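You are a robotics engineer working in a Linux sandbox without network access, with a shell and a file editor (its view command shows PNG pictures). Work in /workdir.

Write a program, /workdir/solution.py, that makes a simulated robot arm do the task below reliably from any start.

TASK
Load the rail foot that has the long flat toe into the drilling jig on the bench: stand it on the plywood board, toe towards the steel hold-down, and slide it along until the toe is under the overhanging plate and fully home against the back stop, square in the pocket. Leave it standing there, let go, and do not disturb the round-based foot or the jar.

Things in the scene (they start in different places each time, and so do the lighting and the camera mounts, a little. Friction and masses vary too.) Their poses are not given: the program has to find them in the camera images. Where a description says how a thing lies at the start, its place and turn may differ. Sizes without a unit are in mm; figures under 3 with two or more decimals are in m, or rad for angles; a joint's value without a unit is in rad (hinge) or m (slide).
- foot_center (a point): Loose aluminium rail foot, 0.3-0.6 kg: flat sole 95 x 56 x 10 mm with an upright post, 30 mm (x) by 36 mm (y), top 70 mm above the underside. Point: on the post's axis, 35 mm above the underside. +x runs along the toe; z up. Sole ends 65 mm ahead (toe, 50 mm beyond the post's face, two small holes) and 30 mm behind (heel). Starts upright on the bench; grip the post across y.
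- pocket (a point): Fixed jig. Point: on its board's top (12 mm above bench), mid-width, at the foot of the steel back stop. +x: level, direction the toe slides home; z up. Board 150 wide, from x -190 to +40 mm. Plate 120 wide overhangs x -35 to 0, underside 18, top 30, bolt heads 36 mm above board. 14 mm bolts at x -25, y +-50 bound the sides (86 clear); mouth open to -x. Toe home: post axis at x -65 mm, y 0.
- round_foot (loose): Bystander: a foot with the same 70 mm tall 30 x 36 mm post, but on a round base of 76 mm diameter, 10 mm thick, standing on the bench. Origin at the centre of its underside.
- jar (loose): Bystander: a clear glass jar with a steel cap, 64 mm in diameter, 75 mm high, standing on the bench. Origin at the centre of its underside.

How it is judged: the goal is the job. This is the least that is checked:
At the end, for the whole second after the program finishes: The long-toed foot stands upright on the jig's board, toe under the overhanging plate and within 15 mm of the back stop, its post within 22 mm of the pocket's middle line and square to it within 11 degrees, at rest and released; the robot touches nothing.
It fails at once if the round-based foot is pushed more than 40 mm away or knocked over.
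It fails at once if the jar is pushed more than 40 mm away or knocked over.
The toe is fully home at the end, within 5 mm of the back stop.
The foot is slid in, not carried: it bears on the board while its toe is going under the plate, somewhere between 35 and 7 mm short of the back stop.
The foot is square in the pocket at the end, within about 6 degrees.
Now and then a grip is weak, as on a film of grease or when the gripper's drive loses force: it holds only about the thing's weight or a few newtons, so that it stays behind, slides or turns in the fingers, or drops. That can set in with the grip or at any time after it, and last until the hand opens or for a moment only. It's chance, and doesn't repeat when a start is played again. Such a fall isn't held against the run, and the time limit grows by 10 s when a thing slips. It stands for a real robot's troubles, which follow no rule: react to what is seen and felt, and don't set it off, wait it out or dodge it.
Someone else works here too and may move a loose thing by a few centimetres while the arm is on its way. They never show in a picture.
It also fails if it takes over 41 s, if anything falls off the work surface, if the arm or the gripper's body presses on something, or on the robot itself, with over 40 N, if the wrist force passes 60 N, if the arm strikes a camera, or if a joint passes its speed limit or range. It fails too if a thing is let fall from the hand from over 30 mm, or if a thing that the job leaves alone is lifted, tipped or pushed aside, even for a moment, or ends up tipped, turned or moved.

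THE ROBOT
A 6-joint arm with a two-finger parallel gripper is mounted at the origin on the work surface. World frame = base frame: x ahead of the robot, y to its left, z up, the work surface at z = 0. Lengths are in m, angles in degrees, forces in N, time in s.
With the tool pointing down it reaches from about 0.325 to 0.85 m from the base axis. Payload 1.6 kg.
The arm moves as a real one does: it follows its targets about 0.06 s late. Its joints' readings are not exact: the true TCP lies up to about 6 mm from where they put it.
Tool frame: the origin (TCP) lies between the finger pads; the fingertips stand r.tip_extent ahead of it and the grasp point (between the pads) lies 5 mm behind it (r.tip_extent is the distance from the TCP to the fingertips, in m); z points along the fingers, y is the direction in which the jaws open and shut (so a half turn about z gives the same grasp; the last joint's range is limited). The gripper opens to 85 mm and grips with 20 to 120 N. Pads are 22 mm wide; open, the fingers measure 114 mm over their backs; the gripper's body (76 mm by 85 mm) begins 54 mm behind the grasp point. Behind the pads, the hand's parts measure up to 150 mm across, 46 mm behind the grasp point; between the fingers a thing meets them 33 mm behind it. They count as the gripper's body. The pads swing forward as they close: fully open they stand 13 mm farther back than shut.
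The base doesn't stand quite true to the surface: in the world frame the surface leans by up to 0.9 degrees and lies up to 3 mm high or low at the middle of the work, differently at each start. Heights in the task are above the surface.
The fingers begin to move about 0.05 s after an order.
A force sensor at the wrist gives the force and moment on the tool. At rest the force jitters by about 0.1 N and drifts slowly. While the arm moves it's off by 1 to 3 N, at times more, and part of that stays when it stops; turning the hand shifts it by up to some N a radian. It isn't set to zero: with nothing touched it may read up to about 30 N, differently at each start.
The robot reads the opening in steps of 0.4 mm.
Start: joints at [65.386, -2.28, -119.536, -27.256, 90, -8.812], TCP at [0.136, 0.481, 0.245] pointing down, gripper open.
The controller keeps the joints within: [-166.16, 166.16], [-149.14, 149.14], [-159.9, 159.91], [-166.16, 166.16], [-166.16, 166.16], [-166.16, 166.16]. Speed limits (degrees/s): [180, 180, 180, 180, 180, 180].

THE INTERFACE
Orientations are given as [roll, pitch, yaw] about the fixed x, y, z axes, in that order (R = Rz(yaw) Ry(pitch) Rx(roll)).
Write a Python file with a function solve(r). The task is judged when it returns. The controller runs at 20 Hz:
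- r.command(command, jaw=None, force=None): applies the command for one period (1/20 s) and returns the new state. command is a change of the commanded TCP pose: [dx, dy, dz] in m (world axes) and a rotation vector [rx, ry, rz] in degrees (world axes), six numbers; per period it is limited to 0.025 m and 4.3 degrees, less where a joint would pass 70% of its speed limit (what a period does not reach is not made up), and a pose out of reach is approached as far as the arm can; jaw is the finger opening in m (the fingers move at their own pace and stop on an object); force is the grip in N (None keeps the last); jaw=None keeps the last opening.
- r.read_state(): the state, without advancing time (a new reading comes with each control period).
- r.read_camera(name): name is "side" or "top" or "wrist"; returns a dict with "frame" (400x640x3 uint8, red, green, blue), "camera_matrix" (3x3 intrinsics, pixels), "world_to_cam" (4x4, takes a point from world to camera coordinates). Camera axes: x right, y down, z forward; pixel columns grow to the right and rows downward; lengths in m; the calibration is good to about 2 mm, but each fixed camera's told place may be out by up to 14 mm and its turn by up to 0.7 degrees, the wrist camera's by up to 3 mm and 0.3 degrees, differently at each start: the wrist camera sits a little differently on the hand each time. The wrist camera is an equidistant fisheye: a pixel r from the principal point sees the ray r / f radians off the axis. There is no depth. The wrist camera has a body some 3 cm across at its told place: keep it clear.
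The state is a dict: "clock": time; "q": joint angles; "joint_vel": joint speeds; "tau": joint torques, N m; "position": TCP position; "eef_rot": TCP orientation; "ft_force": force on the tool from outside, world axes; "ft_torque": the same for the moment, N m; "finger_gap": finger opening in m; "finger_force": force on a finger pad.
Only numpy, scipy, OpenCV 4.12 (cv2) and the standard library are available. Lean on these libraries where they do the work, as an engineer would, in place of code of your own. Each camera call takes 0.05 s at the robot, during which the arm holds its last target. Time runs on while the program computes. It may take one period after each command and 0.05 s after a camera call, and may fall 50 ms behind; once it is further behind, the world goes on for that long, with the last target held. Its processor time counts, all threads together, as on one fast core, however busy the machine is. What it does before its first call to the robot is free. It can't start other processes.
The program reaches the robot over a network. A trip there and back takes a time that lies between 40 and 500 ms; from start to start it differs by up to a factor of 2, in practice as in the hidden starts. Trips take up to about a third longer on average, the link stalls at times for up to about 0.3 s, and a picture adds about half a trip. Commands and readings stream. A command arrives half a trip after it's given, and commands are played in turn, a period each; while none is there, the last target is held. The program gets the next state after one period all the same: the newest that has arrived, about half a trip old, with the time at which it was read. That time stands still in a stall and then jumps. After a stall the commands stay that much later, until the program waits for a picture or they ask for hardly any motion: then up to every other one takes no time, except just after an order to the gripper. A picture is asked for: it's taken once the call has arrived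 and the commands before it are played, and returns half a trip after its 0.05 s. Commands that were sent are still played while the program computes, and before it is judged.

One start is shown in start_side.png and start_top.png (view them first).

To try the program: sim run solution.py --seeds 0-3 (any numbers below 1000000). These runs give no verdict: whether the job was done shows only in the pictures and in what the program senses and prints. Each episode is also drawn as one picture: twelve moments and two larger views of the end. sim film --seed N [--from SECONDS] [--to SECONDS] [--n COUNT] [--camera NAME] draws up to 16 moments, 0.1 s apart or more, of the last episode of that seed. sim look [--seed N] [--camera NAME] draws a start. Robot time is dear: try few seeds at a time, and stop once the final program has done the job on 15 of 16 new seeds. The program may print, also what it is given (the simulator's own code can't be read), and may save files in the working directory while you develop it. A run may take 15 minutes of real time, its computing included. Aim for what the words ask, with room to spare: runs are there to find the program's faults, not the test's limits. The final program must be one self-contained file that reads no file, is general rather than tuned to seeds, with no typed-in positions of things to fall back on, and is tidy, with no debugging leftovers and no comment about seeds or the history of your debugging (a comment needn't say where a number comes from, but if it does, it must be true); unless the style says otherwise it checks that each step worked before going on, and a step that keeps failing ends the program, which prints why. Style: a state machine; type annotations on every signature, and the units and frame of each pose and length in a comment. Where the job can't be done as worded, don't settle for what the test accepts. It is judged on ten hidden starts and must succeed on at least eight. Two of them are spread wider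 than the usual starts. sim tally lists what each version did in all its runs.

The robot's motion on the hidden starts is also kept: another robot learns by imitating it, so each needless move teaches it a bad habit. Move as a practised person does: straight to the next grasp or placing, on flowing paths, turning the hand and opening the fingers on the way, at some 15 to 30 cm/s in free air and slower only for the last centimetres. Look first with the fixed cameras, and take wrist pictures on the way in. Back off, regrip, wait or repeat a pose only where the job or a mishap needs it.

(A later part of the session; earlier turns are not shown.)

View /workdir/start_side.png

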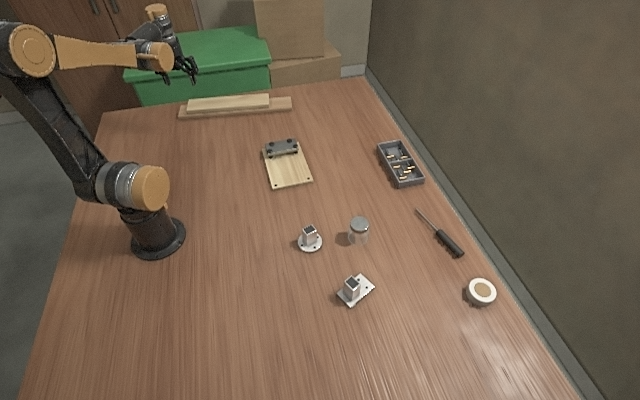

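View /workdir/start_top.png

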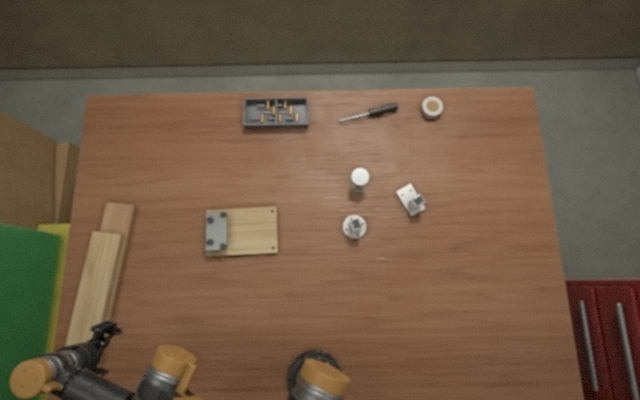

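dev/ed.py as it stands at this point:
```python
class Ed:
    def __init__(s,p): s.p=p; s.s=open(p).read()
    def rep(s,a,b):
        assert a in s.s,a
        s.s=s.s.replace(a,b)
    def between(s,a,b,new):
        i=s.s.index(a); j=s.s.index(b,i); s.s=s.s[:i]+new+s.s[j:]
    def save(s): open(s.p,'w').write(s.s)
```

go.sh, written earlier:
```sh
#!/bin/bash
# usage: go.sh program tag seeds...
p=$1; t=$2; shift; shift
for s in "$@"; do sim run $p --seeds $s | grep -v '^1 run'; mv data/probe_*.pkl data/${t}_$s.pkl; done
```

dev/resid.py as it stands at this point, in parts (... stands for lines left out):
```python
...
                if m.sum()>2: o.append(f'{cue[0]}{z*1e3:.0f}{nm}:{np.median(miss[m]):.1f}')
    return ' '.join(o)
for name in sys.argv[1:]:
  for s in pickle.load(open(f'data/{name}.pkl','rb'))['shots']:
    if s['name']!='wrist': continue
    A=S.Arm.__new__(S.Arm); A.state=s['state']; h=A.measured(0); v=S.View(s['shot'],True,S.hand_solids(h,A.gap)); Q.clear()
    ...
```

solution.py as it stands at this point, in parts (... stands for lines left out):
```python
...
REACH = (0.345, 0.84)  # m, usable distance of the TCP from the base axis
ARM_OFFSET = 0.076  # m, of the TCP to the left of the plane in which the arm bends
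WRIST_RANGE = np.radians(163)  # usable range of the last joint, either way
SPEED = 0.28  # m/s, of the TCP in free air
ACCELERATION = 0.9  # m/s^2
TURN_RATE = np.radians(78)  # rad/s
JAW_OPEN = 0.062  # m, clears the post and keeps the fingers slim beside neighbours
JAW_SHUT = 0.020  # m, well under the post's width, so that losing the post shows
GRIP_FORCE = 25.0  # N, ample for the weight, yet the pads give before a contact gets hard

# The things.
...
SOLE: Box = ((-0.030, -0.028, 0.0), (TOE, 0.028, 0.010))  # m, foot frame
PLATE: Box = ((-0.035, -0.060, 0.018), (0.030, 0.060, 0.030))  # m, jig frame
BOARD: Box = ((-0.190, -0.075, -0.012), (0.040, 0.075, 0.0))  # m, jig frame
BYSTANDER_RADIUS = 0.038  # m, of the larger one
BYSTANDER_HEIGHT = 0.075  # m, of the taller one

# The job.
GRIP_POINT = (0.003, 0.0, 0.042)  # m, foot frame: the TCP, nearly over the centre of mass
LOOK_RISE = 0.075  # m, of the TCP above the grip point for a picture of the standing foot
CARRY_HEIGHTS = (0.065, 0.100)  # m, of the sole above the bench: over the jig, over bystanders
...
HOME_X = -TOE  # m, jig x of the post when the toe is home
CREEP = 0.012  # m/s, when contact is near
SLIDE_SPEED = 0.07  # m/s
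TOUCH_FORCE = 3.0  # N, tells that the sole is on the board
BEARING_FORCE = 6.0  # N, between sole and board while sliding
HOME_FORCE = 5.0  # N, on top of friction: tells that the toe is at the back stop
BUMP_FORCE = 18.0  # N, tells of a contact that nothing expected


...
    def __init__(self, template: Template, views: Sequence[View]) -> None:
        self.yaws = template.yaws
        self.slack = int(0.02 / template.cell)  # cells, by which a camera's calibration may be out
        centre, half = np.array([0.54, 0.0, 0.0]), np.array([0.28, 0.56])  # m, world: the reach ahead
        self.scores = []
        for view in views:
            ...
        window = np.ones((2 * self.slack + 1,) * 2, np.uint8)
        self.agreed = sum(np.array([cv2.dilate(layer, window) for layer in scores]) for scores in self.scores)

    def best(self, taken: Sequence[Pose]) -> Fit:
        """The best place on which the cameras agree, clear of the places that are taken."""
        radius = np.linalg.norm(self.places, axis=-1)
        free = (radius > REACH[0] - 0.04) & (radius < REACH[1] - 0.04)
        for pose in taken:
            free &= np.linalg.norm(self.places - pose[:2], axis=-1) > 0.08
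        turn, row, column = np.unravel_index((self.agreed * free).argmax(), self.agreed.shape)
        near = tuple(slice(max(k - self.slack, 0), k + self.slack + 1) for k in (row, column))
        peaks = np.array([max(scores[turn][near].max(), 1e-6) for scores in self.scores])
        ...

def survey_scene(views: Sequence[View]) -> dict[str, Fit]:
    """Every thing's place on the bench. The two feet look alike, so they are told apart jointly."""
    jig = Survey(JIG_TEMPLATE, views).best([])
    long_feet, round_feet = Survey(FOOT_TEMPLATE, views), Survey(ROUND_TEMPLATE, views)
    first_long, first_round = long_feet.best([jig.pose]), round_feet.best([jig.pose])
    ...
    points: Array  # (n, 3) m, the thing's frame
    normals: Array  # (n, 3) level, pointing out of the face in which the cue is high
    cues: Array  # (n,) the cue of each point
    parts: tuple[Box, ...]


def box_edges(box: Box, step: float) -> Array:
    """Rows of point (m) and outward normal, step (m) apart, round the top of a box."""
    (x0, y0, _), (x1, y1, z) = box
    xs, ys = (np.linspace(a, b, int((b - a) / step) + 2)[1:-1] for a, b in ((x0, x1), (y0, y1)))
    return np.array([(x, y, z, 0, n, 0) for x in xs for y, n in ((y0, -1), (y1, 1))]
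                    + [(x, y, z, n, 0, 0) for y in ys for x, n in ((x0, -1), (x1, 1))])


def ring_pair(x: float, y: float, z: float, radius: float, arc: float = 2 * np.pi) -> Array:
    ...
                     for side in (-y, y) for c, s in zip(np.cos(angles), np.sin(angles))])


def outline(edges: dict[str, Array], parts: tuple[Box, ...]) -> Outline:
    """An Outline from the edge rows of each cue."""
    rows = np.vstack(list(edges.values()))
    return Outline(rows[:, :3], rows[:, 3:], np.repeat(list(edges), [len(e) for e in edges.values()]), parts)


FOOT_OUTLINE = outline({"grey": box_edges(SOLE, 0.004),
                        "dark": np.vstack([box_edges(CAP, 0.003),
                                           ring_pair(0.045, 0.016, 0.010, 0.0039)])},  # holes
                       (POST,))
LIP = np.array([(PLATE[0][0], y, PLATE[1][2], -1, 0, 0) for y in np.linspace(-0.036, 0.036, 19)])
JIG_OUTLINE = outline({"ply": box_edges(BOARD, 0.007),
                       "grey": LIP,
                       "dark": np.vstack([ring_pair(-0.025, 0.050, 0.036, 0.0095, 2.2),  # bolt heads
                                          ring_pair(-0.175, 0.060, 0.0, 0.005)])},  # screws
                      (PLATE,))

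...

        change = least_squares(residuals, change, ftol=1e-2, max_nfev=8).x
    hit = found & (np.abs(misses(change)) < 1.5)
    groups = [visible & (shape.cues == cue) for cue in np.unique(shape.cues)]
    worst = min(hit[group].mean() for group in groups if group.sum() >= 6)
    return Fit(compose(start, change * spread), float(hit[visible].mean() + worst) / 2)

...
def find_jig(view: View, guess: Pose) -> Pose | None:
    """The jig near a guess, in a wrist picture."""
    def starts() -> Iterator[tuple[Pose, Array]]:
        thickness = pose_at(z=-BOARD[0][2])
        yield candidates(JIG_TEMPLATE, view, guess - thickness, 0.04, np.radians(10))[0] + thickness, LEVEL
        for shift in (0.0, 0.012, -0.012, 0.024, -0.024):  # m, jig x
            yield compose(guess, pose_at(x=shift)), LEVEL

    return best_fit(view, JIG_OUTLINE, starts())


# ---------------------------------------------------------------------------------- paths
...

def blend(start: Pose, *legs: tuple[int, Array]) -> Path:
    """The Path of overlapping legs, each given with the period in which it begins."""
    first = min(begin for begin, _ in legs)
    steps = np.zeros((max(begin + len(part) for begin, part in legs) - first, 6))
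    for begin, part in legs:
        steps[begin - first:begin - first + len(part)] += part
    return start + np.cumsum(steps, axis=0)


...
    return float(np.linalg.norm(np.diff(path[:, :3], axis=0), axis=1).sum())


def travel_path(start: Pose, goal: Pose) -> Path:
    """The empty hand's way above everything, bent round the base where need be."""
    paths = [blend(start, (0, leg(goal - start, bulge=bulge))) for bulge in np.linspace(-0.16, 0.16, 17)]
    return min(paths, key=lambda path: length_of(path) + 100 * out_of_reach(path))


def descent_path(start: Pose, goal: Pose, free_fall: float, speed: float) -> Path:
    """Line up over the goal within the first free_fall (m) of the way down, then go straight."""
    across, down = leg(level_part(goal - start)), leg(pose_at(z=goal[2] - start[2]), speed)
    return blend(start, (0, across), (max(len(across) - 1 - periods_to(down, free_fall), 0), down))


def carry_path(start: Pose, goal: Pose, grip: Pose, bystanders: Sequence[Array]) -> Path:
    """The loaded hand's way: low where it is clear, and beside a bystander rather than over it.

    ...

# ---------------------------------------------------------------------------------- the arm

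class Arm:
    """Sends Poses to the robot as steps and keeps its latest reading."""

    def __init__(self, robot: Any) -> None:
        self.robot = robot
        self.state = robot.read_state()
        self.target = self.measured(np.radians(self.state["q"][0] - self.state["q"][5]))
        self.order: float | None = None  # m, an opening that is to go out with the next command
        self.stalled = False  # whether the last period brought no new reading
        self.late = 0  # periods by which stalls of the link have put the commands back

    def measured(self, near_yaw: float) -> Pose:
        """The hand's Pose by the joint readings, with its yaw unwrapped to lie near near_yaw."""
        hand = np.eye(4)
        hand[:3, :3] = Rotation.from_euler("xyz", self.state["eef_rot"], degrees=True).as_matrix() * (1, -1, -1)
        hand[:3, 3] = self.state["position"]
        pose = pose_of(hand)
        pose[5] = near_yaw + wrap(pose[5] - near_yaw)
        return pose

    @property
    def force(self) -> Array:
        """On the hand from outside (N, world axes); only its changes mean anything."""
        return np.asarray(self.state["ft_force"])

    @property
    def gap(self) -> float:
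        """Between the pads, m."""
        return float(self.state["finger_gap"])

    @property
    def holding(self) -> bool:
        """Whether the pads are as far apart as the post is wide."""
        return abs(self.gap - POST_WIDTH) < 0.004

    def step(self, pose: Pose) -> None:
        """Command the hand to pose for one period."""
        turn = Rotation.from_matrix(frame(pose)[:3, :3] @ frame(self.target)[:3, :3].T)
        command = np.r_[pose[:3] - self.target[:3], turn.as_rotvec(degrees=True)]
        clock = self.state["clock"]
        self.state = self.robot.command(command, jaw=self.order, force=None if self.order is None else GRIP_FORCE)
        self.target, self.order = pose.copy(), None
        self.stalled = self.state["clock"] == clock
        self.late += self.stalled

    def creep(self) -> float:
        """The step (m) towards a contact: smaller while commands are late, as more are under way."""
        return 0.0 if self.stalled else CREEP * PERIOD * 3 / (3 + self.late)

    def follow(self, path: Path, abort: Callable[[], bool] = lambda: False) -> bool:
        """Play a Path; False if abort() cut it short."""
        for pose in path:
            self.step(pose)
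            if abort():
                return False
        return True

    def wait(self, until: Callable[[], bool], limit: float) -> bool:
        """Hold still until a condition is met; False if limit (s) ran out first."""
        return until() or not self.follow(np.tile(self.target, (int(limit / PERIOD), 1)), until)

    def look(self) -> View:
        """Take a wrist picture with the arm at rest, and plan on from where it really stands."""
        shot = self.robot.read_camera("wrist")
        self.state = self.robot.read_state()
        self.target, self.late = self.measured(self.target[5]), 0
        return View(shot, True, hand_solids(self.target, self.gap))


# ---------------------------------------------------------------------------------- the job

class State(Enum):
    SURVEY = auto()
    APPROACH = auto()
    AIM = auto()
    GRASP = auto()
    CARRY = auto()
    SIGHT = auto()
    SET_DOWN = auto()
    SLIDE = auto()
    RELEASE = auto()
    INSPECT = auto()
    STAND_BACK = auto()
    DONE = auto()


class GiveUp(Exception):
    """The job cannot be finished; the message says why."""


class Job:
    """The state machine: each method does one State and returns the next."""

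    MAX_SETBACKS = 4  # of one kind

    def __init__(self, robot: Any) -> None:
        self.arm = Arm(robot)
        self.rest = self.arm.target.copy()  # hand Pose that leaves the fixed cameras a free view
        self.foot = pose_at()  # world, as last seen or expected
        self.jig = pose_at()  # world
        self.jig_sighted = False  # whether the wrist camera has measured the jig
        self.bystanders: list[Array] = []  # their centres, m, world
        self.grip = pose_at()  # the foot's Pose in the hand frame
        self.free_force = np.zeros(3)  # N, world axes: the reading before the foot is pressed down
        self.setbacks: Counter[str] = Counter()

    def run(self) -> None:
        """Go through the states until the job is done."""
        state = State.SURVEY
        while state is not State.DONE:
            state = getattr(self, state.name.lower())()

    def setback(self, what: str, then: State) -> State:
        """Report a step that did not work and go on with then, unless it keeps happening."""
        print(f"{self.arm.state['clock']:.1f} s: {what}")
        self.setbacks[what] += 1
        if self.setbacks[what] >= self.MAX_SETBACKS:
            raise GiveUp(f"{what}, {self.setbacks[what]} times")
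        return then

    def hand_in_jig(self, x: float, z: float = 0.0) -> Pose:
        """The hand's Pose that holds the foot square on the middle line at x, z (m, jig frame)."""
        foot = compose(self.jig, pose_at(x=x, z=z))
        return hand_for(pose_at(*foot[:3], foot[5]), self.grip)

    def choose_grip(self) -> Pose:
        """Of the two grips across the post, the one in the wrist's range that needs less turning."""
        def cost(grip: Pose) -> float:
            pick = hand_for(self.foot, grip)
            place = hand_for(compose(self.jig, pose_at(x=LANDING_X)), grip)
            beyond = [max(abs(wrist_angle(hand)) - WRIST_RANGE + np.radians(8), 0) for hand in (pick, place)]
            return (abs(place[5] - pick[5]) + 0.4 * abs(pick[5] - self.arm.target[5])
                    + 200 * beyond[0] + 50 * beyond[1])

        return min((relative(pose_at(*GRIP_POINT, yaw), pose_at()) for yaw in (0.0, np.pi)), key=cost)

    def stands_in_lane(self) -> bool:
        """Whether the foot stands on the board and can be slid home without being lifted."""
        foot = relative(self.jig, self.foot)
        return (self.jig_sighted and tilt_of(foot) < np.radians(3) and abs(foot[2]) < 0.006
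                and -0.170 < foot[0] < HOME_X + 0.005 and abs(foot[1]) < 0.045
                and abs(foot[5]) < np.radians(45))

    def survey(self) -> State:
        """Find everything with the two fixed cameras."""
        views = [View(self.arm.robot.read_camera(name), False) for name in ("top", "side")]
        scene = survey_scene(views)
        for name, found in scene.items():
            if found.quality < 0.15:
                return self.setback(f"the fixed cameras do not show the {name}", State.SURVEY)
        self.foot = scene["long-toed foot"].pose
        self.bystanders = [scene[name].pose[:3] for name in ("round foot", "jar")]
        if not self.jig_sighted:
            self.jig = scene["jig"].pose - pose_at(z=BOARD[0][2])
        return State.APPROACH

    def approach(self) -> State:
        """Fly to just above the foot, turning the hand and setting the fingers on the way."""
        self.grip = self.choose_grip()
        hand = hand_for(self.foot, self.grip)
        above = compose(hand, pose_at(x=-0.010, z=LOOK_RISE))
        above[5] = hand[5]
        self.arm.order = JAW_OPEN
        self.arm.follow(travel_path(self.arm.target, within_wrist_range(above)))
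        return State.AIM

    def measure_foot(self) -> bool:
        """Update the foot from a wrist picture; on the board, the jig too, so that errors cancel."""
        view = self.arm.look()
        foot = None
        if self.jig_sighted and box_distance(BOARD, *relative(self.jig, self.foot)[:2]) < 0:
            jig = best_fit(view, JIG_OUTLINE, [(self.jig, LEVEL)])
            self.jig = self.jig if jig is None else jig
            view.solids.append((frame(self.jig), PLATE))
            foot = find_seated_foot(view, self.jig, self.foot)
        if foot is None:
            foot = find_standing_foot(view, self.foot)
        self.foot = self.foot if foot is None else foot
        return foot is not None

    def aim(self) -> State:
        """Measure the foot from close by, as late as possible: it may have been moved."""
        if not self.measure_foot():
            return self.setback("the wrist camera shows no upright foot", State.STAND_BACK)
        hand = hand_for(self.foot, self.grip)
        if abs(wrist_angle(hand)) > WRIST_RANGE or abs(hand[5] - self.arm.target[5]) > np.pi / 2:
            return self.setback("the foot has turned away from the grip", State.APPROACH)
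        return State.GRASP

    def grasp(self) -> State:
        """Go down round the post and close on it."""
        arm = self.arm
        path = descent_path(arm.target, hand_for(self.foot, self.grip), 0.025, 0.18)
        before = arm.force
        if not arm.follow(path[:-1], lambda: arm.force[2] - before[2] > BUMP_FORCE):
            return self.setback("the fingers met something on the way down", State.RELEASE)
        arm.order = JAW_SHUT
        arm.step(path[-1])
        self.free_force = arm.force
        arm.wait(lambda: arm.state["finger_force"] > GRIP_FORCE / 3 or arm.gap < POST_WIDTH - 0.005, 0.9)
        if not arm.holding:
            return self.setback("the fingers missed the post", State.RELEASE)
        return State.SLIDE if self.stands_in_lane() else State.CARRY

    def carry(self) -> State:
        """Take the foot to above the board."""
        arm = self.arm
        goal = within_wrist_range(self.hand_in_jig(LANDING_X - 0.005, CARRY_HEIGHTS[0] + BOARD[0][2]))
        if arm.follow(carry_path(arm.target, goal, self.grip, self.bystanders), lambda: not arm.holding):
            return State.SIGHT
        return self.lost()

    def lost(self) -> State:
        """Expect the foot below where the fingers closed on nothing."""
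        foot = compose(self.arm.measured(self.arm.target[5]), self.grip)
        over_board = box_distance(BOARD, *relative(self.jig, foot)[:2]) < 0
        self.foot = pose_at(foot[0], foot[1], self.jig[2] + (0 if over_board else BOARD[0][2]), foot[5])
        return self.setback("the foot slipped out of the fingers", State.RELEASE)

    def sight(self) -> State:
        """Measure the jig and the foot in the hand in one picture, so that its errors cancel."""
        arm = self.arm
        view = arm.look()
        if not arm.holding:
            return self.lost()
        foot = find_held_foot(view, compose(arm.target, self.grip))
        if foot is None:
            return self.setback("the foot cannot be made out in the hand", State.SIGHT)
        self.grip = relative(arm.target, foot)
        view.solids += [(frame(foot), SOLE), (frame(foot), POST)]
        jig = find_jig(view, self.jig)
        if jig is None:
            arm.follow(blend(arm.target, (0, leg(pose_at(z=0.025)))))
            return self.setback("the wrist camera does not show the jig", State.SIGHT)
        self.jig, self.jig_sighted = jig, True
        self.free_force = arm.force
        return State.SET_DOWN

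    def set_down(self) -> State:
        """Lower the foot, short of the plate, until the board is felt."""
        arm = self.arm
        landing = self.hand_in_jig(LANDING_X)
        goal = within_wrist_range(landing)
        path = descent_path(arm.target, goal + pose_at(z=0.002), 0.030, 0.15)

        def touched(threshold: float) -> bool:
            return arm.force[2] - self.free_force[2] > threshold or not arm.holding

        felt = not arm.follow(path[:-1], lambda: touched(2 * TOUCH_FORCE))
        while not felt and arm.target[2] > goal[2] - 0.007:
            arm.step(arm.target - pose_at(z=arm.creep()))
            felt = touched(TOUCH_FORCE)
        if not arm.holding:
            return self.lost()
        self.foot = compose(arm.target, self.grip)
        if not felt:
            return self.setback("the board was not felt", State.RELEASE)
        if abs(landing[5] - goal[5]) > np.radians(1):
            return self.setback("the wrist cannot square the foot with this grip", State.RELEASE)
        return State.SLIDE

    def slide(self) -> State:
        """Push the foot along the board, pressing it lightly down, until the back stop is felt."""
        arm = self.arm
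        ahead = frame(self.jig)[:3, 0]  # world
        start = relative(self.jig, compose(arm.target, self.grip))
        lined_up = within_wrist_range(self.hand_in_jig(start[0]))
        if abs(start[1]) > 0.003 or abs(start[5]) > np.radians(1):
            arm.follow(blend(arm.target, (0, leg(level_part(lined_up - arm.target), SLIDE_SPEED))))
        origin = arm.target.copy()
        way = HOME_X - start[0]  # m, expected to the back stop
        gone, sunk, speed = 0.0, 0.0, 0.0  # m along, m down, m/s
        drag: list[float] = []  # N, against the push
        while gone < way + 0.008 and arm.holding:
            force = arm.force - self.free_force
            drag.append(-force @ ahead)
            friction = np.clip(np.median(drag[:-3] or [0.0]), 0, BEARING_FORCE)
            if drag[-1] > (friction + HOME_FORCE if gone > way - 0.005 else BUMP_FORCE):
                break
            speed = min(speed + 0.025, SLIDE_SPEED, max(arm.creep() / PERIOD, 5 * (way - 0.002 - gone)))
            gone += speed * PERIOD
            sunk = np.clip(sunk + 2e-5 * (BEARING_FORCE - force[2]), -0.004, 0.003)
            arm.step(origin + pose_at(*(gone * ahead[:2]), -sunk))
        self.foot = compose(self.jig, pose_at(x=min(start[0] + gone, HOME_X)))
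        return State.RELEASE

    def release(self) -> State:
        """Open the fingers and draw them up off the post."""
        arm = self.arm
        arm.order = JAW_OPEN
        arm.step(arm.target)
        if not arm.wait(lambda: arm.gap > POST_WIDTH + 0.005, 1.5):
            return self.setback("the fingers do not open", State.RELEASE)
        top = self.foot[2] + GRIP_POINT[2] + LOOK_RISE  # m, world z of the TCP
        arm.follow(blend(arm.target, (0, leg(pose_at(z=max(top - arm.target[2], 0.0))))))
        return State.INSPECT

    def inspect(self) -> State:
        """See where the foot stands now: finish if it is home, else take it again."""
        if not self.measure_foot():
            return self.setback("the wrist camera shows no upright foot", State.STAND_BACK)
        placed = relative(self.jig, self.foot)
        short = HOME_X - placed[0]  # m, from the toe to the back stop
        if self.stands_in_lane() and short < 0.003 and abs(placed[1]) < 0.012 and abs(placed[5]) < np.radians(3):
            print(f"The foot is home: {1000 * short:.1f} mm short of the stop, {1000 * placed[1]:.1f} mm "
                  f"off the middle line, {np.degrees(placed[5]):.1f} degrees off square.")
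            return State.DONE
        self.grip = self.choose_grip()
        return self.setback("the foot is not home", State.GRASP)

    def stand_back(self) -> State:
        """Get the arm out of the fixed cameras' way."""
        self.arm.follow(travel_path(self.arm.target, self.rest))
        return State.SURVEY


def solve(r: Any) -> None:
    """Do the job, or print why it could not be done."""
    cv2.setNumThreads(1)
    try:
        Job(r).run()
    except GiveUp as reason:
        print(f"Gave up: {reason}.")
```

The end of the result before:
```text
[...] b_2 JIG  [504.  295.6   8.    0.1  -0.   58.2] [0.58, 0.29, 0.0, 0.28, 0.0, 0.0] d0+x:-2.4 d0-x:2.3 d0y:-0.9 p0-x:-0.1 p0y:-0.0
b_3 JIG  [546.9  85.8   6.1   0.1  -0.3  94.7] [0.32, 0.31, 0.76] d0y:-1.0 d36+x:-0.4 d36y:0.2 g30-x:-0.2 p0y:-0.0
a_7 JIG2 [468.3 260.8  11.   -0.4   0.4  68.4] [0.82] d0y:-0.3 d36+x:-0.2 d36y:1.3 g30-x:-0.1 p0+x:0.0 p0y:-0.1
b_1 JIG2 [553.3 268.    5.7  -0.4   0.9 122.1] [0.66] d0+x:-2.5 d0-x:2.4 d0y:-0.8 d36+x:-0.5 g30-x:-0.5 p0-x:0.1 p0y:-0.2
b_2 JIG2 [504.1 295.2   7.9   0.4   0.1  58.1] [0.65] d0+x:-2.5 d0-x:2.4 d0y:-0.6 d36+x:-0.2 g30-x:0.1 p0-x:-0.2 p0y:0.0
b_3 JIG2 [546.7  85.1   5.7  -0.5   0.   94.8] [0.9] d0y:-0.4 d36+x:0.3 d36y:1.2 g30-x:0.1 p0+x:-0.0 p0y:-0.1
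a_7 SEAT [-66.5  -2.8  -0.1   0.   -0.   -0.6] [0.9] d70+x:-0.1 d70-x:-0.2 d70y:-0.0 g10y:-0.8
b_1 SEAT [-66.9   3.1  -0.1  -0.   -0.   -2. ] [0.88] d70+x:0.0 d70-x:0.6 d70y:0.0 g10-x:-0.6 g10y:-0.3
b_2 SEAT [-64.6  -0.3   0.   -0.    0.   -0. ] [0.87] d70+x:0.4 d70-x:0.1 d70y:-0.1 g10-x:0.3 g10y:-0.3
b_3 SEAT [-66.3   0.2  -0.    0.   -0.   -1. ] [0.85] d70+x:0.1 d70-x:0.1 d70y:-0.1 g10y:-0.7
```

```bash
cd /workdir; sed -i 's/ring_pair(-0.175, 0.060, 0.0, 0.005)/ring_pair(-0.1765, 0.060, 0.0, 0.005)/' solution.py; python3 dev/resid.py b_1 b_2 b_3| grep JIG; cat > dev/m3.py <<'EOF'
import sys,pickle; sys.path.insert(0,'.')
import numpy as np, cv2, solution as S
np.set_printoptions(suppress=True,precision=1,linewidth=200)
U=np.r_[[1e3]*3,[57.3]*3]
for name in sys.argv[1:]:
  for s in pickle.load(open(f'data/{name}.pkl','rb'))['shots']:
    if s['name']!='wrist' or s['tag']=='AIM': continue
    A=S.Arm.__new__(S.Arm); A.state=s['state']; h=A.measured(0); v=S.View(s['shot'],True,S.hand_solids(h,A.gap))
    if s['tag']=='SIGHT':
        g=S.compose(h,s['grip'])
        for sp in (.08,.02,.004):
            f=S.fit(v,S.FOOT_OUTLINE,g,np.array([0.006, 0.003, 0.004, 0.004, sp, 0.004])); print(name,sp,S.relative(g,f.pose)*U,round(f.quality,2))
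    j=S.best_fit(v,S.JIG_OUTLINE,[(s['jig'],S.LEVEL)]) if s['tag']!='SIGHT' else S.find_jig(v,s['jig'])
    for y in(-.06,.06):
        X,Y=np.meshgrid(np.arange(-.187,-.163,1e-4),np.arange(y-.012,y+.012,1e-4),indexing='ij'); P=S.apply(S.frame(j),np.dstack([X,Y,X*0])); px=v.project(P)
        if not v.sees(P,px).all(): continue
        o=S.sample(v.rgb,px)[...,0]; m=o<(np.median(o)+o[100:140,100:140].mean())/2
        print('    screw',s['tag'],(np.array([np.median(X[m]),np.median(Y[m]),np.sqrt(m.sum()/np.pi)*1e-4])*1e3))
EOF
python3 dev/m3.py a_7 b_1 b_2 b_3
```

```text
b_1 JIG  [553.3 267.7   4.9   0.2   0.2 122.1] [0.96] d0+x:-0.8 d0-x:0.7 d0y:0.1 p0-x:-0.2 p0y:0.0
b_1 JIG2 [553.4 267.9   5.8  -0.3   0.9 122.1] [0.94] d0+x:-1.3 d0-x:1.2 d0y:-0.1 d36+x:-0.5 g30-x:-0.5 p0-x:0.0 p0y:-0.2
b_2 JIG  [504.  295.6   8.    0.1  -0.   58.1] [0.96] d0+x:-0.9 d0-x:0.5 d0y:-0.0 p0-x:-0.2 p0y:-0.0
b_2 JIG2 [504.1 295.2   7.9   0.4   0.1  58.1] [0.74] d0+x:-1.0 d0-x:0.8 d0y:-0.0 d36+x:-0.2 g30-x:0.1 p0-x:-0.2 p0y:0.0
b_3 JIG  [546.9  85.8   6.1   0.1  -0.2  94.7] [0.32, 0.3, 0.89] d0y:-0.4 d36+x:-0.4 d36y:0.2 g30-x:-0.2 p0y:-0.0
b_3 JIG2 [546.7  85.1   5.6  -0.3  -0.1  94.8] [0.9] d0y:-0.2 d36+x:0.2 d36y:1.3 g30-x:0.1 p0+x:-0.0 p0y:0.0
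a_7 0.08 [-1.5  2.  -3.6  0.  -0.9 -0. ] 1.0
a_7 0.02 [-1.6  1.9 -3.2 -0.  -0.7  0. ] 1.0
a_7 0.004 [-1.7  1.8 -2.2 -0.  -0.1  0. ] 1.0
b_1 0.08 [ 1.9 -2.9  2.9 -0.  -1.6  0.1] 0.9
b_1 0.02 [ 1.9 -2.9  2.  -0.  -1.3  0.1] 0.85
b_1 0.004 [ 2.5 -2.7 -2.  -0.  -0.   0.1] 0.74
Traceback (most recent call last):
  File "/workdir/dev/m3.py", line 15, in <module>
    X,Y=np.meshgrid(np.arange(-.187,-.163,1e-4),np.arange(y-.012,y+.012,1e-4),indexing='ij'); P=S.apply(S.frame(j),np.dstack([X,Y,X*0])); px=v.project(P)
                                                                                                        ~~~~~~~^^^
  File "/workdir/solution.py", line 81, in frame
    tilt = cv2.Rodrigues(np.array([pose[3], pose[4], 0.0]))[0]
                                   ~~~~^^^
TypeError: 'NoneType' object is not subscriptable
```

```bash
cd /workdir; python3 - <<'EOF'
import sys; sys.path.insert(0,'dev')
from ed import Ed
e=Ed('solution.py')
e.rep("ring_pair(-0.1765,","ring_pair(-0.177,")
e.rep("SPEED = 0.28  #","SPEED = 0.27  #")
e.rep("JAW_OPEN = 0.062","JAW_OPEN = 0.060")
e.rep("GRIP_FORCE = 25.0  # N, ample for the weight, yet the pads give before a contact gets hard","GRIP_FORCE = 22.0  # N, ample for the weight; a light grip softens contacts")
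e.rep("GRIP_POINT = (0.003,","GRIP_POINT = (0.005,")
e.rep("TOUCH_FORCE = 3.0","TOUCH_FORCE = 4.0")
e.rep("BEARING_FORCE = 6.0","BEARING_FORCE = 7.0")
e.rep("BUMP_FORCE = 18.0","BUMP_FORCE = 15.0")
e.rep("BYSTANDER_RADIUS =","BOARD_THICKNESS = -BOARD[0][2]  # m\nBYSTANDER_RADIUS =")
# survey
e.rep("np.array([0.54, 0.0, 0.0]), np.array([0.28, 0.56])","np.array([0.51, 0.0, 0.0]), np.array([0.29, 0.56])")
e.between("    def best(self","        turn, row, column",'''    def best(self, taken: Sequence[Fit], room: float) -> Fit:
        """The best place on which the cameras agree, at least room (m) from those that are taken."""
        radius = np.linalg.norm(self.places, axis=-1)
        free = (radius > REACH[0] - 0.04) & (radius < REACH[1] - 0.04)
        for other in taken:
            free &= np.linalg.norm(self.places - other.pose[:2], axis=-1) > room
''')
e.between("    jig = Survey(JIG","    return {",'''    jig = Survey(JIG_TEMPLATE, views).best([], 0.0)
    long_feet, round_feet = Survey(FOOT_TEMPLATE, views), Survey(ROUND_TEMPLATE, views)
    first_long, first_round = long_feet.best([jig], 0.06), round_feet.best([jig], 0.08)
    foot, round_foot = max((first_long, round_feet.best([jig, first_long], 0.08)),
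                           (long_feet.best([jig, first_round], 0.06), first_round),
                           key=lambda pair: pair[0].quality + pair[1].quality)
    jar = Survey(JAR_TEMPLATE, views).best([jig, foot, round_foot], 0.08)
''')
# outline groups
e.rep('''    parts: tuple[Box, ...]


def box_edges''','''    parts: tuple[Box, ...]

    def groups(self) -> list[Array]:
        """Masks of points of which a fit needs each kind: facing along x, facing along y, on top."""
        along = np.abs(self.normals[:, 0]) > 0.7
        high = self.points[:, 2] > 0.05
        return [along & ~high, ~along & ~high, high]


def box_edges''')
e.rep("groups = [visible & (shape.cues == cue) for cue in np.unique(shape.cues)]","groups = [visible & group for group in shape.groups()]")
e.rep("worst = min(hit[group].mean() for group in groups if group.sum() >= 6)","worst = min(hit[group].mean() for group in groups if group.sum() >= 8)")
e.between("        thickness = pose_at(z=-BOARD","\n    return best_fit(view, JIG",'''        thickness = pose_at(z=BOARD_THICKNESS)
        spot = candidates(JIG_TEMPLATE, view, guess - thickness, 0.04, np.radians(10))[0] + thickness
        along = relative(spot, guess)[0]  # m; a partial view says little about the jig's x
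        for shift in (0.0, 0.012, -0.012, 0.024, -0.024, 0.036, -0.036):  # m, jig x
            yield compose(spot, pose_at(x=along + shift)), LEVEL
        yield guess, LEVEL
''')
e.between("def travel_path","def descent_path",'''def travel_path(start: Pose, goal: Pose) -> Path:
    """The empty hand's way: up early or down late, and bent round the base where need be."""
    change = goal - start
    vertical = leg(pose_at(z=change[2]), SPEED / 2.5)
    paths = []
    for bulge in np.linspace(-0.16, 0.16, 17):
        across = leg(level_part(change), bulge=bulge)
        begin = 0 if change[2] > 0 else max(len(across) - len(vertical) + 2, 0)
        paths.append(blend(start, (0, across), (begin, vertical)))
    return min(paths, key=lambda path: length_of(path) + 100 * out_of_reach(path))


''')
e.between("    first = min(begin for","    return start + np.cumsum",'''    steps = np.zeros((max(begin + len(part) for begin, part in legs), 6))
    for begin, part in legs:
        steps[begin:begin + len(part)] += part
''')
e.between("class Arm:","def solve(",'''class Arm:
    """Sends Poses to the robot as steps and keeps its latest reading."""

    def __init__(self, robot: Any) -> None:
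        self.robot = robot
        self.state = robot.read_state()
        self.target = pose_at(yaw=np.radians(self.state["q"][0] - self.state["q"][5]))
        self.target = self.measured()  # the hand's Pose as last commanded
        self.stride = np.zeros(6)  # the last change of the target
        self.tare = np.array(self.state["ft_force"])  # N, world axes
        self.order: float | None = None  # m, an opening that is to go out with the next command
        self.stalled = False  # whether the last period brought no new reading
        self.late = 0  # periods by which stalls of the link have put the commands back

    def measured(self) -> Pose:
        """The hand's Pose by the joint readings, with its yaw unwrapped to lie near the target's."""
        hand = np.eye(4)
        tool = Rotation.from_euler("xyz", self.state["eef_rot"], degrees=True).as_matrix()
        hand[:3, :3], hand[:3, 3] = tool * (1, -1, -1), self.state["position"]
        pose = pose_of(hand)
        pose[5] = self.target[5] + wrap(pose[5] - self.target[5])
        return pose

    @property
    def load(self) -> Array:
        """The force on the hand (N, world axes), over that at the last wrist picture."""
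        return self.state["ft_force"] - self.tare

    @property
    def gap(self) -> float:
        """Between the pads, m."""
        return float(self.state["finger_gap"])

    @property
    def empty(self) -> bool:
        """Whether the pads have come closer than the post would let them."""
        return self.gap < POST_WIDTH - 0.004

    @property
    def pace(self) -> float:
        """The share of the usual rate at which to act on the force: less while commands are late."""
        return 0.0 if self.stalled else 3 / (3 + self.late)

    def step(self, pose: Pose) -> None:
        """Command the hand to pose for one period."""
        turn = Rotation.from_matrix(frame(pose)[:3, :3] @ frame(self.target)[:3, :3].T)
        command = np.r_[pose[:3] - self.target[:3], turn.as_rotvec(degrees=True)]
        clock = self.state["clock"]
        self.state = self.robot.command(command, jaw=self.order,
                                        force=None if self.order is None else GRIP_FORCE)
        self.stride, self.target, self.order = pose - self.target, pose.copy(), None
        self.stalled = self.state["clock"] == clock
        self.late += self.stalled

    def follow(self, path: Path, abort: Callable[[], bool] = lambda: False) -> bool:
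        """Play a Path; False if abort() cut it short."""
        for pose in path:
            self.step(pose)
            if abort():
                return False
        return True

    def brake(self) -> None:
        """Come to rest from a Path that was cut short."""
        self.follow(self.target + np.cumsum([0.7, 0.4, 0.15])[:, None] * level_part(self.stride))

    def wait(self, until: Callable[[], bool], limit: float) -> bool:
        """Hold still until a condition is met; False if limit (s) ran out first."""
        return until() or not self.follow(np.tile(self.target, (int(limit / PERIOD), 1)), until)

    def look(self) -> View:
        """Take a wrist picture with the arm at rest, and plan on from where it really stands."""
        shot = self.robot.read_camera("wrist")
        self.state = self.robot.read_state()
        self.target, self.tare, self.late = self.measured(), np.array(self.state["ft_force"]), 0
        return View(shot, True, hand_solids(self.target, self.gap))


# ---------------------------------------------------------------------------------- the job

class State(Enum):
    SURVEY = auto()
    APPROACH = auto()
    AIM = auto()
    GRASP = auto()
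    CARRY = auto()
    SIGHT = auto()
    SET_DOWN = auto()
    LINE_UP = auto()
    SLIDE = auto()
    RELEASE = auto()
    INSPECT = auto()
    STAND_BACK = auto()
    DONE = auto()


class GiveUp(Exception):
    """The job cannot be finished; the message says why."""


class Job:
    """The state machine. Each State has a method of its name that returns the next State.

    Without mishaps: SURVEY, APPROACH, AIM, GRASP, CARRY, SIGHT, SET_DOWN, SLIDE, RELEASE, INSPECT.
    """

    MAX_SETBACKS = 4  # of one kind

    def __init__(self, robot: Any) -> None:
        self.arm = Arm(robot)
        self.rest = self.arm.target.copy()  # hand Pose that leaves the fixed cameras a free view
        self.foot = pose_at()  # world, as last seen or expected
        self.jig = pose_at()  # world
        self.jig_sighted = False  # whether the wrist camera has measured the jig
        self.bystanders: list[Array] = []  # their centres, m, world
        self.grip = pose_at()  # the foot's Pose in the hand frame
        self.doubt = 0.0  # m, by how much lower than self.grip says a foot that slipped may hang
        self.setbacks: Counter[str] = Counter()

    def run(self) -> None:
        """Go through the states until the job is done."""
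        state = State.SURVEY
        while state is not State.DONE:
            state = getattr(self, state.name.lower())()

    def setback(self, what: str, then: State) -> State:
        """Report a step that did not work and go on with then, unless it keeps happening."""
        print(f"{self.arm.state['clock']:.1f} s: {what}")
        self.setbacks[what] += 1
        if self.setbacks[what] >= self.MAX_SETBACKS:
            raise GiveUp(f"{what}, {self.setbacks[what]} times")
        return then

    def hand_in_jig(self, x: float, z: float = 0.0) -> Pose:
        """The hand's Pose that holds the foot level and square on the middle line at x, z (m, jig)."""
        foot = compose(self.jig, pose_at(x=x, z=z))
        return hand_for(pose_at(*foot[:3], foot[5]), self.grip)

    def held_in_jig(self, hand: Pose) -> Pose:
        """The foot's Pose in the jig frame when the hand that holds it is at this Pose."""
        return relative(self.jig, compose(hand, self.grip))

    def over_board(self, foot: Pose) -> bool:
        """Whether the foot's post is over the board."""
        return bool(box_distance(BOARD, *relative(self.jig, foot)[:2]) < 0)

    def stands_in_lane(self) -> bool:
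        """Whether the foot stands on the board and can be slid home without being lifted."""
        foot = relative(self.jig, self.foot)
        return (self.jig_sighted and tilt_of(foot) < np.radians(3) and abs(foot[2]) < 0.006
                and -0.170 < foot[0] < HOME_X + 0.005 and abs(foot[1]) < 0.045
                and abs(foot[5]) < np.radians(45))

    def choose_grip(self) -> Pose:
        """Of the two grips across the post, the one in the wrist's range that needs less turning."""
        def cost(grip: Pose) -> float:
            pick = hand_for(self.foot, grip)
            place = hand_for(compose(self.jig, pose_at(x=LANDING_X)), grip)
            beyond = [max(abs(wrist_angle(hand)) - WRIST_RANGE + np.radians(5), 0) for hand in (pick, place)]
            return (abs(place[5] - pick[5]) + 0.4 * abs(pick[5] - self.arm.target[5])
                    + 200 * beyond[0] + 50 * beyond[1])

        return min((relative(pose_at(*GRIP_POINT, yaw), pose_at()) for yaw in (0.0, np.pi)), key=cost)

    def measure_foot(self) -> bool:
        """Update the foot from a wrist picture; on the board, the jig too, so that errors cancel."""
        view = self.arm.look()
        foot = None
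        if self.jig_sighted and self.over_board(self.foot):
            jig = best_fit(view, JIG_OUTLINE, [(self.jig, LEVEL)], GOOD_FIT)
            self.jig = self.jig if jig is None else jig
            view.solids.append((frame(self.jig), PLATE))
            foot = find_seated_foot(view, self.jig, self.foot)
        if foot is None:
            foot = find_standing_foot(view, self.foot)
        self.foot = self.foot if foot is None else foot
        return foot is not None

    def ready_to_grasp(self) -> bool:
        """Whether the grip is in the wrist's range, and near enough to go for without a new look."""
        hand = hand_for(self.foot, self.grip)
        change = hand - self.arm.target
        return (abs(wrist_angle(hand)) < WRIST_RANGE and abs(change[5]) < np.radians(45)
                and np.linalg.norm(change[:2]) < 0.075)

    def lost(self) -> State:
        """Expect the foot below the place where the fingers closed on nothing."""
        foot = compose(self.arm.measured(), self.grip)
        ground = self.jig[2] - (0.0 if self.over_board(foot) else BOARD_THICKNESS)  # m, world z
        self.foot = pose_at(foot[0], foot[1], ground, foot[5])
        self.arm.brake()
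        clear = self.arm.target[2] - ground > POST[1][2] + 0.022  # the fingertips are above the post
        return self.setback("the foot slipped out of the fingers", State.APPROACH if clear else State.RELEASE)

    def survey(self) -> State:
        """Find everything with the two fixed cameras."""
        scene = survey_scene([View(self.arm.robot.read_camera(name), False) for name in ("top", "side")])
        for name, found in scene.items():
            if found.quality < 0.15:
                return self.setback(f"the fixed cameras do not show the {name}", State.SURVEY)
        self.foot = scene["long-toed foot"].pose
        self.bystanders = [scene[name].pose[:3] for name in ("round foot", "jar")]
        if not self.jig_sighted:
            self.jig = scene["jig"].pose + pose_at(z=BOARD_THICKNESS)
        if self.over_board(self.foot):
            self.foot[2] = self.jig[2]
        return State.APPROACH

    def approach(self) -> State:
        """Fly to just above the foot, turning the hand and setting the fingers on the way."""
        self.grip = self.choose_grip()
        hand = hand_for(self.foot, self.grip)
        above = compose(hand, pose_at(x=-0.008, z=LOOK_RISE))  # a little back, for a clear view
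        above[5] = hand[5]
        self.arm.order = JAW_OPEN
        self.arm.follow(travel_path(self.arm.target, within_wrist_range(above)))
        return State.AIM

    def aim(self) -> State:
        """Measure the foot from close by, as late as possible: it may have been moved."""
        if not self.measure_foot():
            return self.setback("the wrist camera shows no upright foot", State.STAND_BACK)
        if not self.ready_to_grasp():
            return self.setback("the foot is not where it was expected", State.APPROACH)
        return State.GRASP

    def grasp(self) -> State:
        """Go down round the post and close on it."""
        arm = self.arm
        path = descent_path(arm.target, hand_for(self.foot, self.grip), 0.025, 0.18)
        if not arm.follow(path[:-2], lambda: arm.load[2] > BUMP_FORCE):
            return self.setback("the fingers met something on the way down", State.RELEASE)
        arm.order = JAW_SHUT
        arm.follow(path[-2:])
        closed = arm.wait(lambda: arm.empty or (arm.gap < POST_WIDTH + 0.002 and arm.state["finger_force"] > 0), 1.2)
        if arm.empty or not closed:
            return self.setback("the fingers did not close on the post", State.RELEASE)
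        return State.LINE_UP if self.stands_in_lane() else State.CARRY

    def carry(self) -> State:
        """Take the foot to above the board."""
        arm = self.arm
        goal = within_wrist_range(self.hand_in_jig(LANDING_X - 0.003, CARRY_HEIGHTS[0] - BOARD_THICKNESS))
        if arm.follow(carry_path(arm.target, goal, self.grip, self.bystanders), lambda: arm.empty):
            return State.SIGHT
        return self.lost()

    def sight(self) -> State:
        """Measure the jig, and in the same picture how the foot sits in the hand."""
        arm = self.arm
        view = arm.look()
        if arm.empty:
            return self.lost()
        expected = compose(arm.target, self.grip)
        foot = find_held_foot(view, expected)
        if foot is None:
            foot, self.doubt = expected, 0.030
        else:
            slip = relative(expected, foot)
            if np.linalg.norm(slip[:3]) > 0.008 or tilt_of(slip) > np.radians(4.5):
                self.doubt = 0.006
            else:  # the picture tells a small change of height or tilt less well than the grip does
                foot, self.doubt = compose(expected, pose_at(slip[0], slip[1])), 0.0
        view.solids += [(frame(foot), SOLE), (frame(foot), POST)]
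        jig = find_jig(view, self.jig)
        if jig is None:
            arm.follow(blend(arm.target, (0, leg(pose_at(z=0.03)))))
            return self.setback("the wrist camera does not show the jig", State.SIGHT)
        self.jig, self.jig_sighted, self.grip = jig, True, relative(arm.target, foot)
        return State.SET_DOWN

    def set_down(self) -> State:
        """Lower the foot, short of the plate, until the board is felt."""
        arm = self.arm
        landing = self.hand_in_jig(LANDING_X - self.doubt / 2)
        goal = within_wrist_range(landing)
        path = descent_path(arm.target, goal + pose_at(z=0.002 + self.doubt), 0.030, 0.15)
        felt = not arm.follow(path[:-1], lambda: arm.empty or arm.load[2] > BUMP_FORCE)
        while not (felt or arm.empty) and arm.target[2] > goal[2] - 0.008:
            arm.step(arm.target - pose_at(z=CREEP * PERIOD * arm.pace))
            felt = arm.load[2] > TOUCH_FORCE
        if arm.empty:
            return self.lost()
        self.foot = compose(self.jig, self.held_in_jig(arm.target) * [1, 1, 0, 0, 0, 1])
        if not felt:
            return self.setback("the board was not felt", State.RELEASE)
        if self.doubt > 0 or arm.target[2] > goal[2] + 0.006:
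            return self.setback("the foot has shifted in the fingers", State.RELEASE)
        if abs(landing[5] - goal[5]) > np.radians(1):
            return self.setback("the wrist cannot square the foot with this grip", State.RELEASE)
        return State.SLIDE

    def line_up(self) -> State:
        """Shift a foot that was taken again on the board onto the middle line, and square it."""
        arm = self.arm
        x, y, _, _, _, yaw = self.held_in_jig(arm.target)
        if abs(y) < 0.006 and abs(yaw) < np.radians(1.5):
            return State.SLIDE
        in_pocket = abs(y) < 0.016 and abs(yaw) < np.radians(12)
        clear_x = x if in_pocket else min(x, LANDING_X)  # m, jig frame: where the toe can swing
        back = pose_at(*(clear_x - x) * frame(self.jig)[:2, 0])
        square = level_part(within_wrist_range(self.hand_in_jig(clear_x)) - arm.target) - back
        first = leg(back, SLIDE_SPEED)
        path = blend(arm.target, (0, first), (len(first) - 2, leg(square, SLIDE_SPEED)))
        if arm.follow(path, lambda: arm.empty or np.linalg.norm(arm.load) > 2 * BUMP_FORCE):
            return State.SLIDE
        return self.setback("the foot could not be lined up", State.RELEASE)

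    def slide(self) -> State:
        """Push the foot along the board, pressing it lightly down, until the back stop is felt."""
        arm = self.arm
        ahead = frame(self.jig)[:3, 0]  # world
        origin, start = arm.target, self.held_in_jig(arm.target)
        way = HOME_X - start[0]  # m, expected to the back stop
        gone, sunk, speed = 0.0, 0.0, 0.0  # m along, m down, m/s
        drags: list[float] = []  # N, against the push
        while gone < way + 0.012 and self.held_in_jig(arm.measured())[0] < HOME_X + 0.006 and not arm.empty:
            drags.append(-arm.load @ ahead)
            friction = min(np.median(drags[:-3]), 8.0) if len(drags) > 12 else 5.0  # N
            if drags[-1] > friction + (HOME_FORCE if gone > way - 0.005 else BUMP_FORCE):
                break
            speed = min(speed + 0.025, SLIDE_SPEED, max(CREEP * arm.pace, 6 * (way - 0.001 - gone)))
            gone += speed * PERIOD
            error = np.clip(BEARING_FORCE - arm.load[2], -10, 10)  # N
            sunk = np.clip(sunk + 3e-5 * arm.pace * error, -0.004, 0.004)
            arm.step(origin + pose_at(*gone * ahead[:2], -sunk))
        self.foot = compose(self.jig, pose_at(min(start[0] + gone, HOME_X), start[1]))
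        return State.RELEASE

    def release(self) -> State:
        """Open the fingers and draw them up off the post."""
        arm = self.arm
        arm.order = JAW_OPEN
        arm.step(arm.target)
        if not arm.wait(lambda: arm.gap > POST_WIDTH + 0.002, 1.5):
            return self.setback("the fingers do not open", State.RELEASE)
        top = self.foot[2] + GRIP_POINT[2] + LOOK_RISE  # m, world z of the TCP
        arm.follow(blend(arm.target, (0, leg(pose_at(z=max(top - arm.target[2], 0.0))))))
        return State.INSPECT

    def inspect(self) -> State:
        """See where the foot stands now: finish if it is home, else take it again."""
        if not self.measure_foot():
            return self.setback("the wrist camera shows no upright foot", State.STAND_BACK)
        x, y, _, _, _, yaw = relative(self.jig, self.foot)
        if self.stands_in_lane() and HOME_X - x < 0.003 and abs(y) < 0.014 and abs(yaw) < np.radians(3.5):
            print(f"The foot is home: {1000 * (HOME_X - x):.1f} mm short of the stop, "
                  f"{1000 * y:.1f} mm off the middle line, {np.degrees(yaw):.1f} degrees off square.")
            return State.DONE
        self.grip = self.choose_grip()
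        return self.setback("the foot is not home", State.GRASP if self.ready_to_grasp() else State.APPROACH)

    def stand_back(self) -> State:
        """Get the arm out of the fixed cameras' way."""
        self.arm.follow(travel_path(self.arm.target, self.rest))
        return State.SURVEY


''')
e.save()
EOF
sed -i 's/A.measured(0)/A.measured()/; s/A.state=s\[.state.\];/A.state=s["state"]; A.target=np.zeros(6);/' dev/draw.py dev/resid.py; sed -i 's/measured(0)/measured()/g' dev/logged.py
python3 dev/resid.py a_7 b_1 b_2 b_3 | sort -s -k2,2 | cut -c1-130; dev/go.sh dev/logged.py c 0 4 5 6
```

```text
a_7 AIM [ 424.6 -282.5   -9.     0.     0.   -47.2] [0.93, 0.93, 0.93] d10+x:0.1 d10-x:-0.5 d10y:-0.1 d70+x:0.3 d70-x:0.4 d70y:0.2
b_1 AIM [ 441.3  -27.4   -5.8    0.     0.  -103.3] [1.0, 1.0, 1.0] d10+x:0.5 d10-x:-0.5 d10y:-0.1 d70+x:0.2 d70-x:0.2 d70y:0.4 g1
b_2 AIM [652.3 -81.5  -8.7   0.    0.  147.2] [1.0, 1.0, 1.0] d10+x:0.6 d10-x:-0.6 d10y:-0.1 d70+x:0.3 d70-x:0.2 d70y:0.6 g10+x:-0
b_3 AIM [ 614.2 -291.3   -8.6    0.     0.    45.5] [1.0, 1.0, 1.0] d10+x:-0.1 d10-x:-0.2 d10y:-0.1 d70+x:0.1 d70-x:0.1 d70y:0.3 g
a_7 HELD [-1.5  2.  -3.6  0.  -0.9 -0. ] [1.0] d10+x:0.5 d10-x:-0.3 d10y:-0.2 d70+x:0.0 g10+x:-0.2 g10y:-0.3
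b_1 HELD [ 1.8 -2.9  2.4 -0.  -1.4  0.1] [0.66, 0.81] d70-x:-0.0 g10-x:-0.3 g10y:0.1
b_2 HELD [-2.7  0.1 -0.6 -0.  10.5  0. ] [0.64, 0.65, 0.65, 0.66, 0.58, 0.6, 0.46, 0.29, 0.42, 0.19, 0.42, 0.22] d70-x:0.1 g10-x:-
b_3 HELD [-2.4  0.8 -4.6 -0.  -3.1  0. ] [0.89] d10+x:0.2 d10-x:0.1 d10y:0.3 d70+x:0.0 g10+x:0.0 g10y:-0.3
a_7 JIG  [468.4 261.5  11.2   0.2   0.1  68.3] [0.88] d36+x:-0.5 d36y:0.4 g30-x:-0.2 p0y:0.0
b_1 JIG  [553.3 267.8   4.8   0.1   0.2 122.1] [1.0] d0+x:-0.2 d0-x:0.1 d0y:0.1 p0-x:-0.1 p0y:0.0
b_2 JIG  [504.1 295.6   7.9   0.1   0.   58.1] [1.0] d0+x:-0.3 d0-x:-0.0 d0y:0.1 p0-x:-0.1 p0y:-0.0
b_3 JIG  [546.9  85.8   6.1   0.1  -0.2  94.7] [0.45, 0.9] d0y:-0.3 d36+x:-0.4 d36y:0.2 g30-x:-0.2 p0y:-0.0
a_7 JIG2 [468.3 260.8  10.9  -0.2   0.2  68.4] [0.84] d0y:-0.2 d36+x:-0.1 d36y:1.4 g30-x:-0.1 p0+x:-0.1 p0y:0.1
b_1 JIG2 [553.3 267.9   5.7  -0.4   0.9 122.1] [0.97] d0+x:-0.6 d0-x:0.7 d0y:0.0 d36+x:-0.6 g30-x:-0.5 p0-x:0.0 p0y:-0.2
b_2 JIG2 [504.1 295.2   7.8   0.4   0.2  58.1] [0.88] d0+x:-0.4 d0-x:0.2 d0y:-0.0 d36+x:-0.2 g30-x:0.2 p0-x:-0.1 p0y:0.0
b_3 JIG2 [546.7  85.1   5.6  -0.2  -0.1  94.8] [0.95] d0y:-0.1 d36+x:0.3 d36y:1.3 g30-x:0.0 p0+x:-0.1 p0y:0.0
a_7 SEAT [-66.4  -3.   -0.1   0.   -0.   -0.5] [0.95] d70+x:-0.1 d70-x:-0.1 d70y:0.0 g10y:-0.9
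b_1 SEAT [-66.9   3.1  -0.1  -0.   -0.   -2.1] [0.82] d70+x:0.0 d70-x:0.6 d70y:0.1 g10-x:-0.6 g10y:-0.3
b_2 SEAT [-64.7  -0.3   0.   -0.    0.   -0.1] [0.81] d70+x:0.4 d70-x:0.1 d70y:-0.0 g10-x:0.3 g10y:-0.4
b_3 SEAT [-66.2  -0.1  -0.    0.   -0.   -0.8] [0.92] d70+x:0.1 d70-x:0.2 d70y:-0.0 g10y:-0.8
seed 0: ran (11.99 s, 0.53 s of it while the program computed)
  peaks (forces smoothed over 0.04 s; joint_speed as a share of its limit): {'wrist_N': 20.43, 'joint_speed': 0.49}
  printed:
      0.00 SURVEY [ 544.4 -104.     0.     0.     0.   165. ] [630.4 148.3  12.    0.    0.   54. ] 
      3.83 APPROACH 
      4.02 AIM [ 536.7 -105.3   -4.2    0.     0.   164.6] [0.92, 0.92]
      5.07 GRASP 
      7.16 CARRY 
      7.34 SIGHT [  4.2  -1.5 -42.   -0.   -0.  180. ] [626.1 159.1  10.7   0.1   0.1  52.7] [0.63, 0.73, 1.0]
      8.40 SET_DOWN [-113.    -0.4   -0.3   -0.2   -0.1    0.1] 
      9.65 SLIDE [-64.3  -0.6  -0.7  -0.2   0.    0. ] 
      10.45 RELEASE 
    The foot is home: -0.5 mm short of the stop, -0.4 mm off the middle line, -0.2 degrees off square.
      10.66 INSPECT [-64.5  -0.4   0.    0.    0.   -0.2] [0.93, 0.94]
seed 0 drawn, picture: /workdir/pics/film_21_0.png
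seed 4: ran (12.07 s, 0.44 s of it while the program computed)
  peaks (forces smoothed over 0.04 s; joint_speed as a share of its limit): {'wrist_N': 20.46, 'joint_speed': 0.36}
  printed:
      0.00 SURVEY [ 558.  -104.1    0.     0.     0.   -75. ] [621.1 207.2  12.    0.    0.   60. ] 
      3.80 APPROACH 
      3.94 AIM [ 561.7 -107.5   -6.5    0.     0.   -72.4] [1.0, 1.0]
      5.09 GRASP 
      7.44 CARRY 
      7.73 SIGHT [ -3.7   0.2 -42.    0.   -0.    0. ] [631.1 212.    5.1  -0.    0.6  57.5] [0.77, 0.99]
      8.78 SET_DOWN [-113.6   -2.     0.    -0.8   -0.5    0. ] 
      9.88 SLIDE [-65.6  -1.   -0.6  -0.6  -0.4  -0. ] 
      10.63 RELEASE 
    The foot is home: 1.1 mm short of the stop, -1.0 mm off the middle line, -0.6 degrees off square.
      10.75 INSPECT [-66.1  -1.   -0.1   0.   -0.   -0.6] [0.9, 0.98]
seed 4 drawn, picture: /workdir/pics/film_22_4.png
seed 5: ran (12.47 s, 0.47 s of it while the program computed)
  peaks (forces smoothed over 0.04 s; joint_speed as a share of its limit): {'wrist_N': 17.7, 'joint_speed': 0.47}
  printed:
      0.00 SURVEY [ 563.9  -35.9    0.     0.     0.  -112.5] [672.  201.4  12.    0.    0.   72. ] 
      3.67 APPROACH 
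      3.88 AIM [ 565.1  -35.9   -9.8    0.     0.  -110.4] [1.0, 1.0]
      4.88 GRASP 
      7.83 CARRY 
      7.98 SIGHT [   4.1   -1.2  -42.     0.     0.  -180. ] [667.5 204.3   4.9   0.1   0.1  72.5] [0.8, 0.9]
      9.03 SET_DOWN [-112.9   -1.1    0.4   -0.3   -0.1    0.2] 
      10.23 SLIDE [-65.3  -1.5  -0.3  -0.2   0.1   0. ] 
      10.97 RELEASE 
    The foot is home: -0.1 mm short of the stop, -1.2 mm off the middle line, -0.2 degrees off square.
      11.14 INSPECT [-64.9  -1.2  -0.    0.   -0.   -0.2] [0.92, 0.97]
seed 5 drawn, picture: /workdir/pics/film_23_5.png
seed 6: ran (12.62 s, 0.45 s of it while the program computed)
  peaks (forces smoothed over 0.04 s; joint_speed as a share of its limit): {'wrist_N': 18.54, 'joint_speed': 0.24}
  printed:
      0.00 SURVEY [ 541.9 -250.8    0.     0.     0.    60. ] [628.1 219.4  12.    0.    0.   78. ] 
      4.27 APPROACH 
      4.66 AIM [ 531.  -260.    -2.5    0.     0.    57.9] [1.0, 1.0]
      5.66 GRASP 
      7.86 CARRY 
      8.03 SIGHT [ -5.2  -0.8 -42.   -0.    0.   -0. ] [619.3 215.7  10.2   0.1   0.7  79.2] [0.94, 0.74]
      8.88 SET_DOWN [-115.2   -1.2    2.9   -0.9   -0.2    0.2] 
      10.22 SLIDE [-65.7  -2.    2.9  -0.9  -0.1  -0. ] 
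      11.03 RELEASE 
    The foot is home: 1.5 mm short of the stop, -1.6 mm off the middle line, 0.1 degrees off square.
      11.28 INSPECT [-66.5  -1.6  -0.1   0.   -0.    0.1] [0.83, 0.86]
seed 6 drawn, picture: /workdir/pics/film_24_6.png
```

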